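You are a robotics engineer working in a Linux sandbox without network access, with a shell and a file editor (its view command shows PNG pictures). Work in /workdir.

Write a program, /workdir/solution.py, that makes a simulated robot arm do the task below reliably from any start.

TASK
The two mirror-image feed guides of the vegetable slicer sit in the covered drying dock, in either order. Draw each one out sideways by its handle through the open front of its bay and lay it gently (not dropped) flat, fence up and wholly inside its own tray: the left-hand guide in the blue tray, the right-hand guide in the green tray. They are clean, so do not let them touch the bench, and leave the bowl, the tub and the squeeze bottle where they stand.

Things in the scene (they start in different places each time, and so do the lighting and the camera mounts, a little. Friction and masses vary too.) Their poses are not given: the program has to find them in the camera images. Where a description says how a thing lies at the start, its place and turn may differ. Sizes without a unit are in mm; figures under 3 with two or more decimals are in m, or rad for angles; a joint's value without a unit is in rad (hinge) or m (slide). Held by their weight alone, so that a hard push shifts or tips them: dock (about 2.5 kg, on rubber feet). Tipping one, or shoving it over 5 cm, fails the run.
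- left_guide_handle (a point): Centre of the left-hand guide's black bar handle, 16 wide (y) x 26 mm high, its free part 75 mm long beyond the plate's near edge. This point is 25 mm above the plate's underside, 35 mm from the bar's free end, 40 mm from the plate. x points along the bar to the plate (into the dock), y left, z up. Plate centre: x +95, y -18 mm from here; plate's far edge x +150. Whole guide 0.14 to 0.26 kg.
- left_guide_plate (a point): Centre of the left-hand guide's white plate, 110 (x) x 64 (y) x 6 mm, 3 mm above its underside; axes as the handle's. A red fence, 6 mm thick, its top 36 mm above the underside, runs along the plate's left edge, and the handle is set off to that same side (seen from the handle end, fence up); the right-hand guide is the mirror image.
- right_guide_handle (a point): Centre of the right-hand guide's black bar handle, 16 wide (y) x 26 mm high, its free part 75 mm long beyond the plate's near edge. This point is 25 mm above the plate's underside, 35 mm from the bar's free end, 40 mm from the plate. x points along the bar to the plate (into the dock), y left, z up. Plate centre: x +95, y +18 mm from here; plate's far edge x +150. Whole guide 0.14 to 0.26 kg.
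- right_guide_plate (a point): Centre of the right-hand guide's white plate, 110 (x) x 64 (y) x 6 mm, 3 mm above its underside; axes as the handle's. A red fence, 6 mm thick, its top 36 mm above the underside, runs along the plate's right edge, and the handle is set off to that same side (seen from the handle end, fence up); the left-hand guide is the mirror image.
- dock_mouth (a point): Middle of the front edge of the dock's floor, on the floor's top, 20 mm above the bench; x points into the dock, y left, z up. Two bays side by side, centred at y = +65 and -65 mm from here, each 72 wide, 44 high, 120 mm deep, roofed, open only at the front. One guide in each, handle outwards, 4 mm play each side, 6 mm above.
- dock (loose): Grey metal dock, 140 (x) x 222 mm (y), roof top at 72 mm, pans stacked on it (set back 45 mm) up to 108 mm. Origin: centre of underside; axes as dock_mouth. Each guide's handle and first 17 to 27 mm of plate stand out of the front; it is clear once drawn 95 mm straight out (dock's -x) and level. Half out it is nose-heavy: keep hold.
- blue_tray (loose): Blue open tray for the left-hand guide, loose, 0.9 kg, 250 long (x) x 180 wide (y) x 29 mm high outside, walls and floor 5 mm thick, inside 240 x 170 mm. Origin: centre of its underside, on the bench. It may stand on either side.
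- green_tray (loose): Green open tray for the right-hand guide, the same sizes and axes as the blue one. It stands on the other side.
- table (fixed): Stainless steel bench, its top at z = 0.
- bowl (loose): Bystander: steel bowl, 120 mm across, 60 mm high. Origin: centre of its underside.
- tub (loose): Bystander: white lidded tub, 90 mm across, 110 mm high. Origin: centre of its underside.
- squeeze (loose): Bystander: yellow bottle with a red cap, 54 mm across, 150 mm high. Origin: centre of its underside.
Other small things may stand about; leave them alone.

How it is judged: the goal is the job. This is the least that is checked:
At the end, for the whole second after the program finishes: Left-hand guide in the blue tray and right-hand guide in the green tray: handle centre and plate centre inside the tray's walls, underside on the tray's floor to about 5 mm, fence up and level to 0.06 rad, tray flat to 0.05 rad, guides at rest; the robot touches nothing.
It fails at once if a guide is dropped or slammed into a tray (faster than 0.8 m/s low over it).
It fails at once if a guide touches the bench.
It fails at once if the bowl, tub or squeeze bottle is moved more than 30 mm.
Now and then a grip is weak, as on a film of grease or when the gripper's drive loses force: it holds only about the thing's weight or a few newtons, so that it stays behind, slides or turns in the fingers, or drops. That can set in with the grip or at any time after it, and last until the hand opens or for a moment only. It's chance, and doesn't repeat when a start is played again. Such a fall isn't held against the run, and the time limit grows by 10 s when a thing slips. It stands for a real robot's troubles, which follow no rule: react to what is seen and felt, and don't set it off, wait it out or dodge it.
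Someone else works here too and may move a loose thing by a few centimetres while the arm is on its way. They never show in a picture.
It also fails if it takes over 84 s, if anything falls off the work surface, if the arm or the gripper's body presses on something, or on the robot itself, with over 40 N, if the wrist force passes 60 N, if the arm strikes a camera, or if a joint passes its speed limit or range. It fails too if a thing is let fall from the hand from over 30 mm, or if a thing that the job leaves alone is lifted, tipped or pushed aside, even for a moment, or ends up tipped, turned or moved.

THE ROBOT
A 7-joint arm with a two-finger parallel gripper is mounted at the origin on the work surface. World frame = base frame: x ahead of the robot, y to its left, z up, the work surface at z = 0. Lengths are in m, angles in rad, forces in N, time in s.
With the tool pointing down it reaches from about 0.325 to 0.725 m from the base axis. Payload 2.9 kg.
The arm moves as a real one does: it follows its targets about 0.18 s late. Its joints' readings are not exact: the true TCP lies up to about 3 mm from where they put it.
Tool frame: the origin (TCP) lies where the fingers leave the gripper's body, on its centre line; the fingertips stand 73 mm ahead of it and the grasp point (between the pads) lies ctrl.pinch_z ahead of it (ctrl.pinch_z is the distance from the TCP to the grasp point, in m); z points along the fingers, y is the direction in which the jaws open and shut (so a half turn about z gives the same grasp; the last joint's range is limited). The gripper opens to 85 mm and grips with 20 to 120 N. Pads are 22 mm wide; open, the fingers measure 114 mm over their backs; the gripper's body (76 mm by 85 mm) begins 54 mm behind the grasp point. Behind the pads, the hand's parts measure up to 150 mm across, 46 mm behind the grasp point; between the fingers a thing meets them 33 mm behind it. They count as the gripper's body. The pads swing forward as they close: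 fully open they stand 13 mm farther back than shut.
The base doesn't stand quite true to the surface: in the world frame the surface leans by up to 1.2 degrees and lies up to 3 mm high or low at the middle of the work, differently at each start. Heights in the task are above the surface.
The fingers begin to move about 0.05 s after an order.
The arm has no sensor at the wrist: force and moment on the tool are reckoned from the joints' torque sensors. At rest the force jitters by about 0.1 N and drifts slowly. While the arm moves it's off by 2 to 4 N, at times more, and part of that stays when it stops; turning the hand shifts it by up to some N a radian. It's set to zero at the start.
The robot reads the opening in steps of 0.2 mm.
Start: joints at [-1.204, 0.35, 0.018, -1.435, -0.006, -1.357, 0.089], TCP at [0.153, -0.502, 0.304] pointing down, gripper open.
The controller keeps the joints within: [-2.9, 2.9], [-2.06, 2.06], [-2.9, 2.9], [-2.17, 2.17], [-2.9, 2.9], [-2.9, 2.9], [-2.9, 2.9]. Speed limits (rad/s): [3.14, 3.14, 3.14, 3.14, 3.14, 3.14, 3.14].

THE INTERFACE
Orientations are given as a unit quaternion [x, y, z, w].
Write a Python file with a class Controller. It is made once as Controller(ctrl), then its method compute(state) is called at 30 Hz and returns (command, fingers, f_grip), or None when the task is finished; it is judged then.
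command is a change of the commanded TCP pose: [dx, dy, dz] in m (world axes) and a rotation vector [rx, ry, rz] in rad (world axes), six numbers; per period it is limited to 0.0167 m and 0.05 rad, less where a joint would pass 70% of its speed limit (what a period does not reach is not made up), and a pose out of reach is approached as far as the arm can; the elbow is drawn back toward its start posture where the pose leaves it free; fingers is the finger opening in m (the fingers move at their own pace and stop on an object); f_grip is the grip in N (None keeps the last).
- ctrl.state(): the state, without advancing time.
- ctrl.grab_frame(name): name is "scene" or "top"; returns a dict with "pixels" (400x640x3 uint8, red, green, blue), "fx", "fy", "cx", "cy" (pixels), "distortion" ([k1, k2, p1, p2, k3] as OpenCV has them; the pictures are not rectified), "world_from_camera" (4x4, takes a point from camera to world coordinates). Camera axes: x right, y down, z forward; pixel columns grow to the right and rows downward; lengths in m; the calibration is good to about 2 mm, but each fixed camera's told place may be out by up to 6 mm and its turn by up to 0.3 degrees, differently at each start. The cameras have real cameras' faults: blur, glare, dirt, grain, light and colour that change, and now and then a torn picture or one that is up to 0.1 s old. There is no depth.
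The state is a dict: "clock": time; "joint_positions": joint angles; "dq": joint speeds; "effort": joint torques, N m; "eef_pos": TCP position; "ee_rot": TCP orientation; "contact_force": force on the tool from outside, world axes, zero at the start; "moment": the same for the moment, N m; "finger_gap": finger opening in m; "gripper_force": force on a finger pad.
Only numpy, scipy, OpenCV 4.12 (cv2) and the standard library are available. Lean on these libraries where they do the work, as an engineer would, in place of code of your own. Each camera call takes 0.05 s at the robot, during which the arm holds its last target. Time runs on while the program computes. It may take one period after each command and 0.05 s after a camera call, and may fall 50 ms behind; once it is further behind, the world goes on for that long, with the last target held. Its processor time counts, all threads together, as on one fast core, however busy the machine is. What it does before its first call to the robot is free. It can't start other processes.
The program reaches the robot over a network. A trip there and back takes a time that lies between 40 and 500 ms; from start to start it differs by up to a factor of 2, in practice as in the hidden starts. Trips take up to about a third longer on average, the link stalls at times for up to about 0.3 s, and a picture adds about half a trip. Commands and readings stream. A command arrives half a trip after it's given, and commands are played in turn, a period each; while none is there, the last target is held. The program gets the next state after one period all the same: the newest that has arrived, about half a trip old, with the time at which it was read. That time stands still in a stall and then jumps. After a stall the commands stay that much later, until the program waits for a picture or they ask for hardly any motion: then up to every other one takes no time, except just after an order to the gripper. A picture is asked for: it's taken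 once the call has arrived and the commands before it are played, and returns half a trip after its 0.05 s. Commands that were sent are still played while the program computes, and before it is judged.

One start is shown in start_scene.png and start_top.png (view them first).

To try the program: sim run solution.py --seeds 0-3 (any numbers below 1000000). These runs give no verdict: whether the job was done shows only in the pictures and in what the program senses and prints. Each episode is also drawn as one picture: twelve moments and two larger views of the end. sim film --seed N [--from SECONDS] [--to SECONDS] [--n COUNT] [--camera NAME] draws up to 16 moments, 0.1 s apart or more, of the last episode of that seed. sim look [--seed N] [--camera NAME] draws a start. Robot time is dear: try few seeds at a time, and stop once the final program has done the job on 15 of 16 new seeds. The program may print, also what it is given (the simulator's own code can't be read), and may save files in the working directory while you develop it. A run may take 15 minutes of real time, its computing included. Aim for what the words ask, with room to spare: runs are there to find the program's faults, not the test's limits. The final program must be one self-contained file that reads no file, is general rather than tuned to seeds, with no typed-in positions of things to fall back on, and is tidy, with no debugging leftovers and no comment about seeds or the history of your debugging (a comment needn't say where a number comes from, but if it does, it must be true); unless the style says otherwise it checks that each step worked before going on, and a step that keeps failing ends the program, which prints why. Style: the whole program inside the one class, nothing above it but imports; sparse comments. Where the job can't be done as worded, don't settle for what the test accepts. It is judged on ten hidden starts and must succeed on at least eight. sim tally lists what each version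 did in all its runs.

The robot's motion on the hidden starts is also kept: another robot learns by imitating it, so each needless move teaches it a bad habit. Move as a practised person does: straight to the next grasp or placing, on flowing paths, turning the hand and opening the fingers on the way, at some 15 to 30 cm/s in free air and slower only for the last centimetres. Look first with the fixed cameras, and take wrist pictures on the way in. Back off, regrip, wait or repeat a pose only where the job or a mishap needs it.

View /workdir/start_scene.png

View /workdir/start_top.png

```bash
cd /workdir; ls -la; sim --help; sim run --help; sim look --help; sim film --help; nproc; python3 -V; python3 -c "import matplotlib"
```

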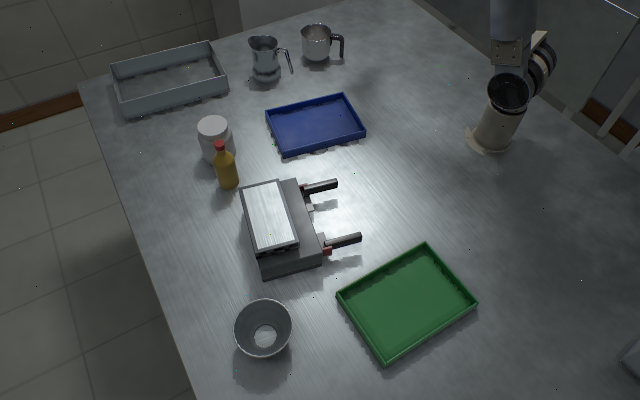

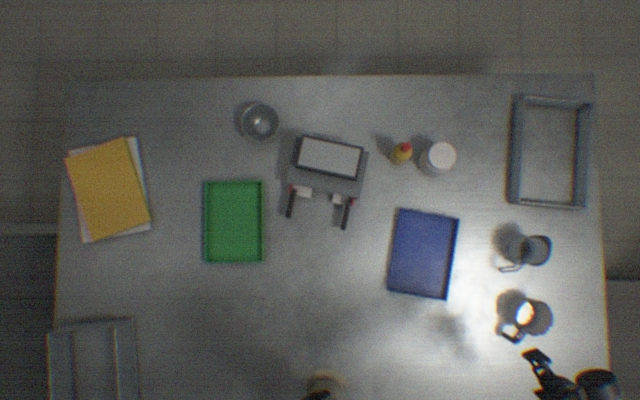

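```text
total 692
drwxr-xr-x  3 agent agent   4096 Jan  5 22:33 .
drwxr-xr-x 23 root  root    4096 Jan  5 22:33 ..
drwxr-xr-x  2 agent agent   4096 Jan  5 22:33 pics
-rw-r--r--  1 agent agent 271710 Jan  1  1970 start_scene.png
-rw-r--r--  1 agent agent 420255 Jan  1  1970 start_top.png
usage: sim [-h] {run,look,film,tally} ...

positional arguments:
  {run,look,film,tally}

options:
  -h, --help            show this help message and exit
usage: sim run [-h] [--seeds SEEDS] [--film] program

positional arguments:
  program

options:
  -h, --help     show this help message and exit
  --seeds SEEDS
  --film
usage: sim look [-h] [--seed SEED] [--camera CAMERA]

options:
  -h, --help       show this help message and exit
  --seed SEED
  --camera CAMERA
usage: sim film [-h] [--seed SEED] [--from START] [--to STOP] [--n N]
                [--camera CAMERA]

options:
  -h, --help       show this help message and exit
  --seed SEED
  --from START
  --to STOP
  --n N
  --camera CAMERA
4
Python 3.13.15
Traceback (most recent call last):
  File "<string>", line 1, in <module>
    import matplotlib
ModuleNotFoundError: No module named 'matplotlib'
```

```bash
cd /workdir; mkdir -p data; cat > cap.py <<'E'
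import numpy as np, pickle, time, os
class Controller:
    def __init__(s, ctrl):
        s.c=ctrl
    def compute(s, st):
        print(st, s.c.pinch_z, [a for a in dir(s.c) if not a.startswith('_')])
        fr=[]
        for n in ['scene','top','scene','top']:
            f=s.c.grab_frame(n); f['name']=n; fr.append(f); print(n,s.c.state()['clock'])
        for f in fr[:2]: print({k:v for k,v in f.items() if k!='pixels'})
        p='data/cap_%d.pkl'%time.time_ns(); print(p)
        pickle.dump(fr,open(p,'wb'))
        return None
E
sim run cap.py --seeds 0-7; ls data pics
```

```text
seed 0: ran (2.33 s)
  peaks (forces smoothed over 0.04 s; joint_speed as a share of its limit): {'wrist_N': 0.84, 'joint_speed': 0.01}
  printed:
    {'clock': 0.0, 'joint_positions': array([-1.19999248,  0.35485458,  0.02230869, -1.44131361, -0.0058469 ,
           -1.35708908,  0.09084426]), 'dq': array([-0.00110638, -0.00104693, -0.00141399, -0.00015156,  0.00176681,
            0.00314651,  0.00048118]), 'effort': array([ -0.15363505, -23.11720476,  -1.52492192,  12.18553828,
            -2.22493777,   0.08068718,   0.02646544]), 'eef_pos': array([ 0.15656051, -0.49957461,  0.29848969]), 'ee_rot': array([ 0.8054804 , -0.59259326, -0.00442408, -0.00387128]), 'contact_force': array([0., 0., 0.]), 'moment': array([-0.00416112, -0.00269157, -0.00625898]), 'gripper_force': 0.0, 'finger_gap': 0.085461} 0.0539 ['MotionError', 'grab_frame', 'pinch_z', 'state']
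    scene 0.1833
    top 0.45
    scene 0.6833
    top 0.95
    {'fx': 428.95, 'fy': 428.95, 'cx': 320.86, 'cy': 199.125, 'distortion': array([0., 0., 0., 0., 0.]), 'world_from_camera': array([[-0.83675148,  0.43308137, -0.33509325,  0.89260699],
           [ 0.54742865,  0.67611862, -0.49313841,  0.49095679],
           [ 0.01299373, -0.59607394, -0.8028244 ,  0.8876932 ],
           [ 0.        ,  0.        ,  0.        ,  1.        ]]), 'name': 'scene'}
    {'fx': 391.97, 'fy': 391.51, 'cx': 324.31, 'cy': 203.04, 'distortion': array([-5.293e-02,  5.821e-02,  7.000e-05,  2.400e-04, -1.911e-02]), 'world_from_camera': array([[ 0.01110212, -0.99722726,  0.07358349,  0.4679975 ],
           [-0.99986711, -0.01019271,  0.01272287, -0.0331329 ],
           [-0.01193758, -0.07371497, -0.9972079 ,  1.22138808],
           [ 0.        ,  0.        ,  0.        ,  1.        ]]), 'name': 'top'}
    data/cap_1799188422686345787.pkl
seed 1: ran (2.15 s)
  peaks (forces smoothed over 0.04 s; joint_speed as a share of its limit): {'wrist_N': 0.33, 'joint_speed': 0.0}
  printed:
    {'clock': 0.0, 'joint_positions': array([-1.20837641,  0.34979518,  0.02218091, -1.43476414, -0.00643677,
           -1.35792884,  0.09099418]), 'dq': array([-0.0019859 , -0.00063577,  0.00174676,  0.0023374 ,  0.00117457,
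            0.00153391,  0.00077227]), 'effort': array([ 3.65880491e-01, -3.50506213e+01, -8.80278952e-01,  1.73199901e+01,
           -1.97814995e+00, -2.69856388e-02,  2.60584813e-02]), 'eef_pos': array([ 0.15274935, -0.50237785,  0.30362604]), 'ee_rot': array([ 8.02948141e-01, -5.96048395e-01, -4.70183256e-06, -7.70390669e-04]), 'contact_force': array([0., 0., 0.]), 'moment': array([ 0.00617643, -0.01413138,  0.00418091]), 'gripper_force': 0.0, 'finger_gap': 0.085461} 0.0539 ['MotionError', 'grab_frame', 'pinch_z', 'state']
    scene 0.15
    top 0.3583
    scene 0.5833
    top 0.7833
    {'fx': 428.95, 'fy': 428.95, 'cx': 320.86, 'cy': 199.125, 'distortion': array([0., 0., 0., 0., 0.]), 'world_from_camera': array([[-8.62371513e-01,  4.02988486e-01, -3.06456609e-01,
             8.90971434e-01],
           [ 5.06275858e-01,  6.86863700e-01, -5.21443202e-01,
             5.22517122e-01],
           [ 3.58314281e-04, -6.04829346e-01, -7.96355030e-01,
             8.73725786e-01],
           [ 0.00000000e+00,  0.00000000e+00,  0.00000000e+00,
             1.00000000e+00]]), 'name': 'scene'}
    {'fx': 391.97, 'fy': 391.51, 'cx': 324.31, 'cy': 203.04, 'distortion': array([-5.293e-02,  5.821e-02,  7.000e-05,  2.400e-04, -1.911e-02]), 'world_from_camera': array([[ 0.01474017, -0.99807437,  0.06025176,  0.48682167],
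           [-0.99955879, -0.01626252, -0.02485472,  0.00245512],
           [ 0.02578671, -0.05985882, -0.99787372,  1.20183903],
           [ 0.        ,  0.        ,  0.        ,  1.        ]]), 'name': 'top'}
    data/cap_1799188422213880563.pkl
seed 2: ran (2.26 s)
  peaks (forces smoothed over 0.04 s; joint_speed as a share of its limit): {'wrist_N': 0.77, 'joint_speed': 0.0}
  printed:
    {'clock': 0.0, 'joint_positions': array([-1.19989656,  0.35486024,  0.02232704, -1.44127396, -0.0061068 ,
           -1.35774772,  0.09090272]), 'dq': array([ 0.00477987, -0.00025904,  0.00455954, -0.00013699,  0.00805613,
            0.00088042,  0.00065774]), 'effort': array([-2.75188623e-01, -2.30820080e+01, -1.61320322e+00,  1.21527871e+01,
           -2.06516355e+00,  1.02829639e-01, -4.57799059e-03]), 'eef_pos': array([ 0.15650618, -0.49945057,  0.29851597]), 'ee_rot': array([ 0.80551206, -0.59254728, -0.00475558, -0.00392652]), 'contact_force': array([0., 0., 0.]), 'moment': array([ 0.00155551,  0.00811521, -0.00441985]), 'gripper_force': 0.0, 'finger_gap': 0.085461} 0.0539 ['MotionError', 'grab_frame', 'pinch_z', 'state']
    scene 0.2333
    top 0.4583
    scene 0.6667
    top 0.9
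    {'fx': 428.95, 'fy': 428.95, 'cx': 320.86, 'cy': 199.125, 'distortion': array([0., 0., 0., 0., 0.]), 'world_from_camera': array([[-0.87306443,  0.38318472, -0.30154267,  0.86172368],
           [ 0.48732002,  0.7068328 , -0.51274417,  0.51486277],
           [ 0.01666452, -0.59460648, -0.80384416,  0.88191245],
           [ 0.        ,  0.        ,  0.        ,  1.        ]]), 'name': 'scene'}
    {'fx': 391.97, 'fy': 391.51, 'cx': 324.31, 'cy': 203.04, 'distortion': array([-5.293e-02,  5.821e-02,  7.000e-05,  2.400e-04, -1.911e-02]), 'world_from_camera': array([[ 2.48879529e-03, -9.97318112e-01,  7.31463591e-02,
             4.60509737e-01],
           [-9.99012117e-01,  7.65756880e-04,  4.44320114e-02,
            -4.41908231e-02],
           [-4.43688621e-02, -7.31846812e-02, -9.96330972e-01,
             1.20073185e+00],
           [ 0.00000000e+00,  0.00000000e+00,  0.00000000e+00,
             1.00000000e+00]]), 'name': 'top'}
    data/cap_1799188422867704207.pkl
seed 3: ran (1.95 s)
  peaks (forces smoothed over 0.04 s; joint_speed as a share of its limit): {'wrist_N': 1.03, 'joint_speed': 0.01}
  printed:
    {'clock': 0.0, 'joint_positions': array([-1.20028624e+00,  3.54932501e-01,  2.23081199e-02, -1.44135756e+00,
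           -1.20183433e-03, -1.35591797e+00,  9.09709411e-02]), 'dq': array([ 0.00340753, -0.00025213,  0.0021612 , -0.00266293,  0.00304177,
           -0.00206916,  0.00010956]), 'effort': array([ -0.58227552, -23.44287609,  -1.40267211,  12.12279221,
            -1.11001586,   0.0321343 ,   0.03201775]), 'eef_pos': array([ 0.15750505, -0.49940477,  0.29819582]), 'ee_rot': array([ 0.80505301, -0.59317038, -0.00280258, -0.00554109]), 'contact_force': array([0., 0., 0.]), 'moment': array([-0.00411068, -0.00571459, -0.0087386 ]), 'gripper_force': 0.0, 'finger_gap': 0.085461} 0.0539 ['MotionError', 'grab_frame', 'pinch_z', 'state']
    scene 0.125
    top 0.3
    scene 0.4583
    top 0.6167
    {'fx': 428.95, 'fy': 428.95, 'cx': 320.86, 'cy': 199.125, 'distortion': array([0., 0., 0., 0., 0.]), 'world_from_camera': array([[-0.86562817,  0.40397067, -0.29579649,  0.86439188],
           [ 0.5003916 ,  0.67769978, -0.53882395,  0.5217807 ],
           [-0.01720786, -0.61443527, -0.78877955,  0.8817768 ],
           [ 0.        ,  0.        ,  0.        ,  1.        ]]), 'name': 'scene'}
    {'fx': 391.97, 'fy': 391.51, 'cx': 324.31, 'cy': 203.04, 'distortion': array([-5.293e-02,  5.821e-02,  7.000e-05,  2.400e-04, -1.911e-02]), 'world_from_camera': array([[ 0.01510488, -0.99843915,  0.05376908,  0.46918108],
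           [-0.99982634, -0.01449509,  0.0117129 , -0.03813226],
           [-0.01091523, -0.05393667, -0.9984847 ,  1.23095538],
           [ 0.        ,  0.        ,  0.        ,  1.        ]]), 'name': 'top'}
    data/cap_1799188422106034392.pkl
seed 4: ran (2.16 s)
  peaks (forces smoothed over 0.04 s; joint_speed as a share of its limit): {'wrist_N': 0.5, 'joint_speed': 0.0}
  printed:
    {'clock': 0.0, 'joint_positions': array([-1.20837886e+00,  3.49815167e-01,  2.21807672e-02, -1.44124914e+00,
           -1.13038729e-03, -1.35570131e+00,  9.09391136e-02]), 'dq': array([-5.95819434e-03, -1.32858807e-03, -5.07774235e-03, -5.37542337e-04,
           -2.60863995e-03, -1.58557686e-03, -9.52694958e-05]), 'effort': array([ 2.95832364e-01, -3.52752185e+01, -9.73300958e-01,  1.22785931e+01,
           -1.13991928e+00,  4.14737608e-02, -1.15316839e-02]), 'eef_pos': array([ 0.15331627, -0.50040371,  0.30091009]), 'ee_rot': array([ 8.02628582e-01, -5.96464853e-01, -4.79677638e-04, -4.09983683e-03]), 'contact_force': array([0., 0., 0.]), 'moment': array([ 0.01623123, -0.01165794,  0.01743048]), 'gripper_force': 0.0, 'finger_gap': 0.085461} 0.0539 ['MotionError', 'grab_frame', 'pinch_z', 'state']
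    scene 0.1667
    top 0.3583
    scene 0.5917
    top 0.8083
    {'fx': 428.95, 'fy': 428.95, 'cx': 320.86, 'cy': 199.125, 'distortion': array([0., 0., 0., 0., 0.]), 'world_from_camera': array([[-0.83275115,  0.40844519, -0.37376203,  0.91551962],
           [ 0.55314215,  0.64262566, -0.5301566 ,  0.52054774],
           [ 0.02364916, -0.64823205, -0.76107551,  0.8658824 ],
           [ 0.        ,  0.        ,  0.        ,  1.        ]]), 'name': 'scene'}
    {'fx': 391.97, 'fy': 391.51, 'cx': 324.31, 'cy': 203.04, 'distortion': array([-5.293e-02,  5.821e-02,  7.000e-05,  2.400e-04, -1.911e-02]), 'world_from_camera': array([[-0.02730852, -0.99777619,  0.06080237,  0.49803524],
           [-0.99962588,  0.02716479, -0.00318943, -0.02370766],
           [ 0.00153065, -0.06086672, -0.99814473,  1.22826587],
           [ 0.        ,  0.        ,  0.        ,  1.        ]]), 'name': 'top'}
    data/cap_1799188426517034485.pkl
seed 5: ran (2.26 s)
  peaks (forces smoothed over 0.04 s; joint_speed as a share of its limit): {'wrist_N': 0.22, 'joint_speed': 0.0}
  printed:
    {'clock': 0.0, 'joint_positions': array([-1.19990058e+00,  3.49792507e-01,  2.23547434e-02, -1.43478479e+00,
           -1.16467658e-03, -1.35945312e+00,  9.08306608e-02]), 'dq': array([ 0.00093712, -0.00271808,  0.00242352,  0.00072177,  0.00342586,
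           -0.00187288, -0.00115808]), 'effort': array([ -0.57996291, -34.69256552,  -1.15327139,  17.31461747,
            -1.11771668,   0.0666641 ,   0.03820845]), 'eef_pos': array([ 0.15806282, -0.50017803,  0.30334787]), 'ee_rot': array([ 8.05229956e-01, -5.92952524e-01,  6.79819318e-04, -3.40000313e-03]), 'contact_force': array([0., 0., 0.]), 'moment': array([-0.00137172,  0.00367167,  0.00588573]), 'gripper_force': 0.0, 'finger_gap': 0.085461} 0.0539 ['MotionError', 'grab_frame', 'pinch_z', 'state']
    scene 0.1167
    top 0.5083
    scene 0.7
    top 0.9
    {'fx': 428.95, 'fy': 428.95, 'cx': 320.86, 'cy': 199.125, 'distortion': array([0., 0., 0., 0., 0.]), 'world_from_camera': array([[-0.85580454,  0.40228185, -0.32521978,  0.90479527],
           [ 0.5172063 ,  0.67732583, -0.5231896 ,  0.50687189],
           [ 0.00981008, -0.61595376, -0.78772123,  0.88410884],
           [ 0.        ,  0.        ,  0.        ,  1.        ]]), 'name': 'scene'}
    {'fx': 391.97, 'fy': 391.51, 'cx': 324.31, 'cy': 203.04, 'distortion': array([-5.293e-02,  5.821e-02,  7.000e-05,  2.400e-04, -1.911e-02]), 'world_from_camera': array([[-0.0069125 , -0.99794507,  0.06370133,  0.47123049],
           [-0.99991268,  0.0076155 ,  0.01079975, -0.04097313],
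           [-0.01126268, -0.06362111, -0.99791057,  1.2310469 ],
           [ 0.        ,  0.        ,  0.        ,  1.        ]]), 'name': 'top'}
    data/cap_1799188426528509612.pkl
seed 6: ran (1.92 s)
  peaks (forces smoothed over 0.04 s; joint_speed as a share of its limit): {'wrist_N': 0.44, 'joint_speed': 0.01}
  printed:
    {'clock': 0.0, 'joint_positions': array([-1.2083693 ,  0.34977463,  0.02219687, -1.43475325, -0.00602079,
           -1.35922512,  0.09069618]), 'dq': array([-0.00435274, -0.00128095, -0.00359695,  0.00114988, -0.00058029,
           -0.00069493,  0.00033113]), 'effort': array([-2.84159411e-02, -3.49663618e+01, -9.41152745e-01,  1.72953093e+01,
           -2.14828332e+00,  5.99115712e-05,  5.98928328e-03]), 'eef_pos': array([ 0.15273316, -0.50204779,  0.30361955]), 'ee_rot': array([ 8.03017122e-01, -5.95954431e-01, -4.37293466e-04, -1.27541004e-03]), 'contact_force': array([0., 0., 0.]), 'moment': array([0.00714083, 0.00259862, 0.00331196]), 'gripper_force': 0.0, 'finger_gap': 0.085461} 0.0539 ['MotionError', 'grab_frame', 'pinch_z', 'state']
    scene 0.1167
    top 0.275
    scene 0.4333
    top 0.5917
    {'fx': 428.95, 'fy': 428.95, 'cx': 320.86, 'cy': 199.125, 'distortion': array([0., 0., 0., 0., 0.]), 'world_from_camera': array([[-0.84585756,  0.40730156, -0.34442768,  0.90696281],
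           [ 0.53292259,  0.67285771, -0.5130848 ,  0.52569086],
           [ 0.02277058, -0.61754995, -0.78620198,  0.88377158],
           [ 0.        ,  0.        ,  0.        ,  1.        ]]), 'name': 'scene'}
    {'fx': 391.97, 'fy': 391.51, 'cx': 324.31, 'cy': 203.04, 'distortion': array([-5.293e-02,  5.821e-02,  7.000e-05,  2.400e-04, -1.911e-02]), 'world_from_camera': array([[ 0.01862774, -0.99685709,  0.07699973,  0.4796887 ],
           [-0.99978689, -0.01925706, -0.00743854, -0.01908747],
           [ 0.00889795, -0.07684476, -0.99700337,  1.20247498],
           [ 0.        ,  0.        ,  0.        ,  1.        ]]), 'name': 'top'}
    data/cap_1799188426765831736.pkl
seed 7: ran (2.2 s)
  peaks (forces smoothed over 0.04 s; joint_speed as a share of its limit): {'wrist_N': 0.87, 'joint_speed': 0.0}
  printed:
    {'clock': 0.0, 'joint_positions': array([-1.2002035 ,  0.35488172,  0.02230331, -1.44129561, -0.00596601,
           -1.35781674,  0.09107588]), 'dq': array([-0.00505889,  0.00073997,  0.00233253,  0.00100184,  0.00444646,
            0.00309429, -0.00056731]), 'effort': array([ -0.77285193, -23.11729011,  -1.33061744,  12.15982942,
            -2.1542929 ,   0.04763031,   0.02858523]), 'eef_pos': array([ 0.15636325, -0.49946585,  0.29849056]), 'ee_rot': array([ 0.80535385, -0.59276161, -0.00476982, -0.00401144]), 'contact_force': array([0., 0., 0.]), 'moment': array([-0.00871662,  0.00583739,  0.01581386]), 'gripper_force': 0.0, 'finger_gap': 0.085461} 0.0539 ['MotionError', 'grab_frame', 'pinch_z', 'state']
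    scene 0.15
    top 0.4
    scene 0.6333
    top 0.85
    {'fx': 428.95, 'fy': 428.95, 'cx': 320.86, 'cy': 199.125, 'distortion': array([0., 0., 0., 0., 0.]), 'world_from_camera': array([[-0.85257425,  0.42756814, -0.30050396,  0.85938148],
           [ 0.52244194,  0.68289903, -0.51059116,  0.49326857],
           [-0.01309865, -0.59231275, -0.80560166,  0.8673168 ],
           [ 0.        ,  0.        ,  0.        ,  1.        ]]), 'name': 'scene'}
    {'fx': 391.97, 'fy': 391.51, 'cx': 324.31, 'cy': 203.04, 'distortion': array([-5.293e-02,  5.821e-02,  7.000e-05,  2.400e-04, -1.911e-02]), 'world_from_camera': array([[ 0.03002769, -0.99466546,  0.09868621,  0.4404605 ],
           [-0.99910348, -0.02691996,  0.03267339, -0.03929776],
           [-0.02984247, -0.09957884, -0.99458206,  1.20933122],
           [ 0.        ,  0.        ,  0.        ,  1.        ]]), 'name': 'top'}
    data/cap_1799188427522513193.pkl
8 run
data:
cap_1799188422106034392.pkl
cap_1799188422213880563.pkl
cap_1799188422686345787.pkl
cap_1799188422867704207.pkl
cap_1799188426517034485.pkl
cap_1799188426528509612.pkl
cap_1799188426765831736.pkl
cap_1799188427522513193.pkl

pics:
```

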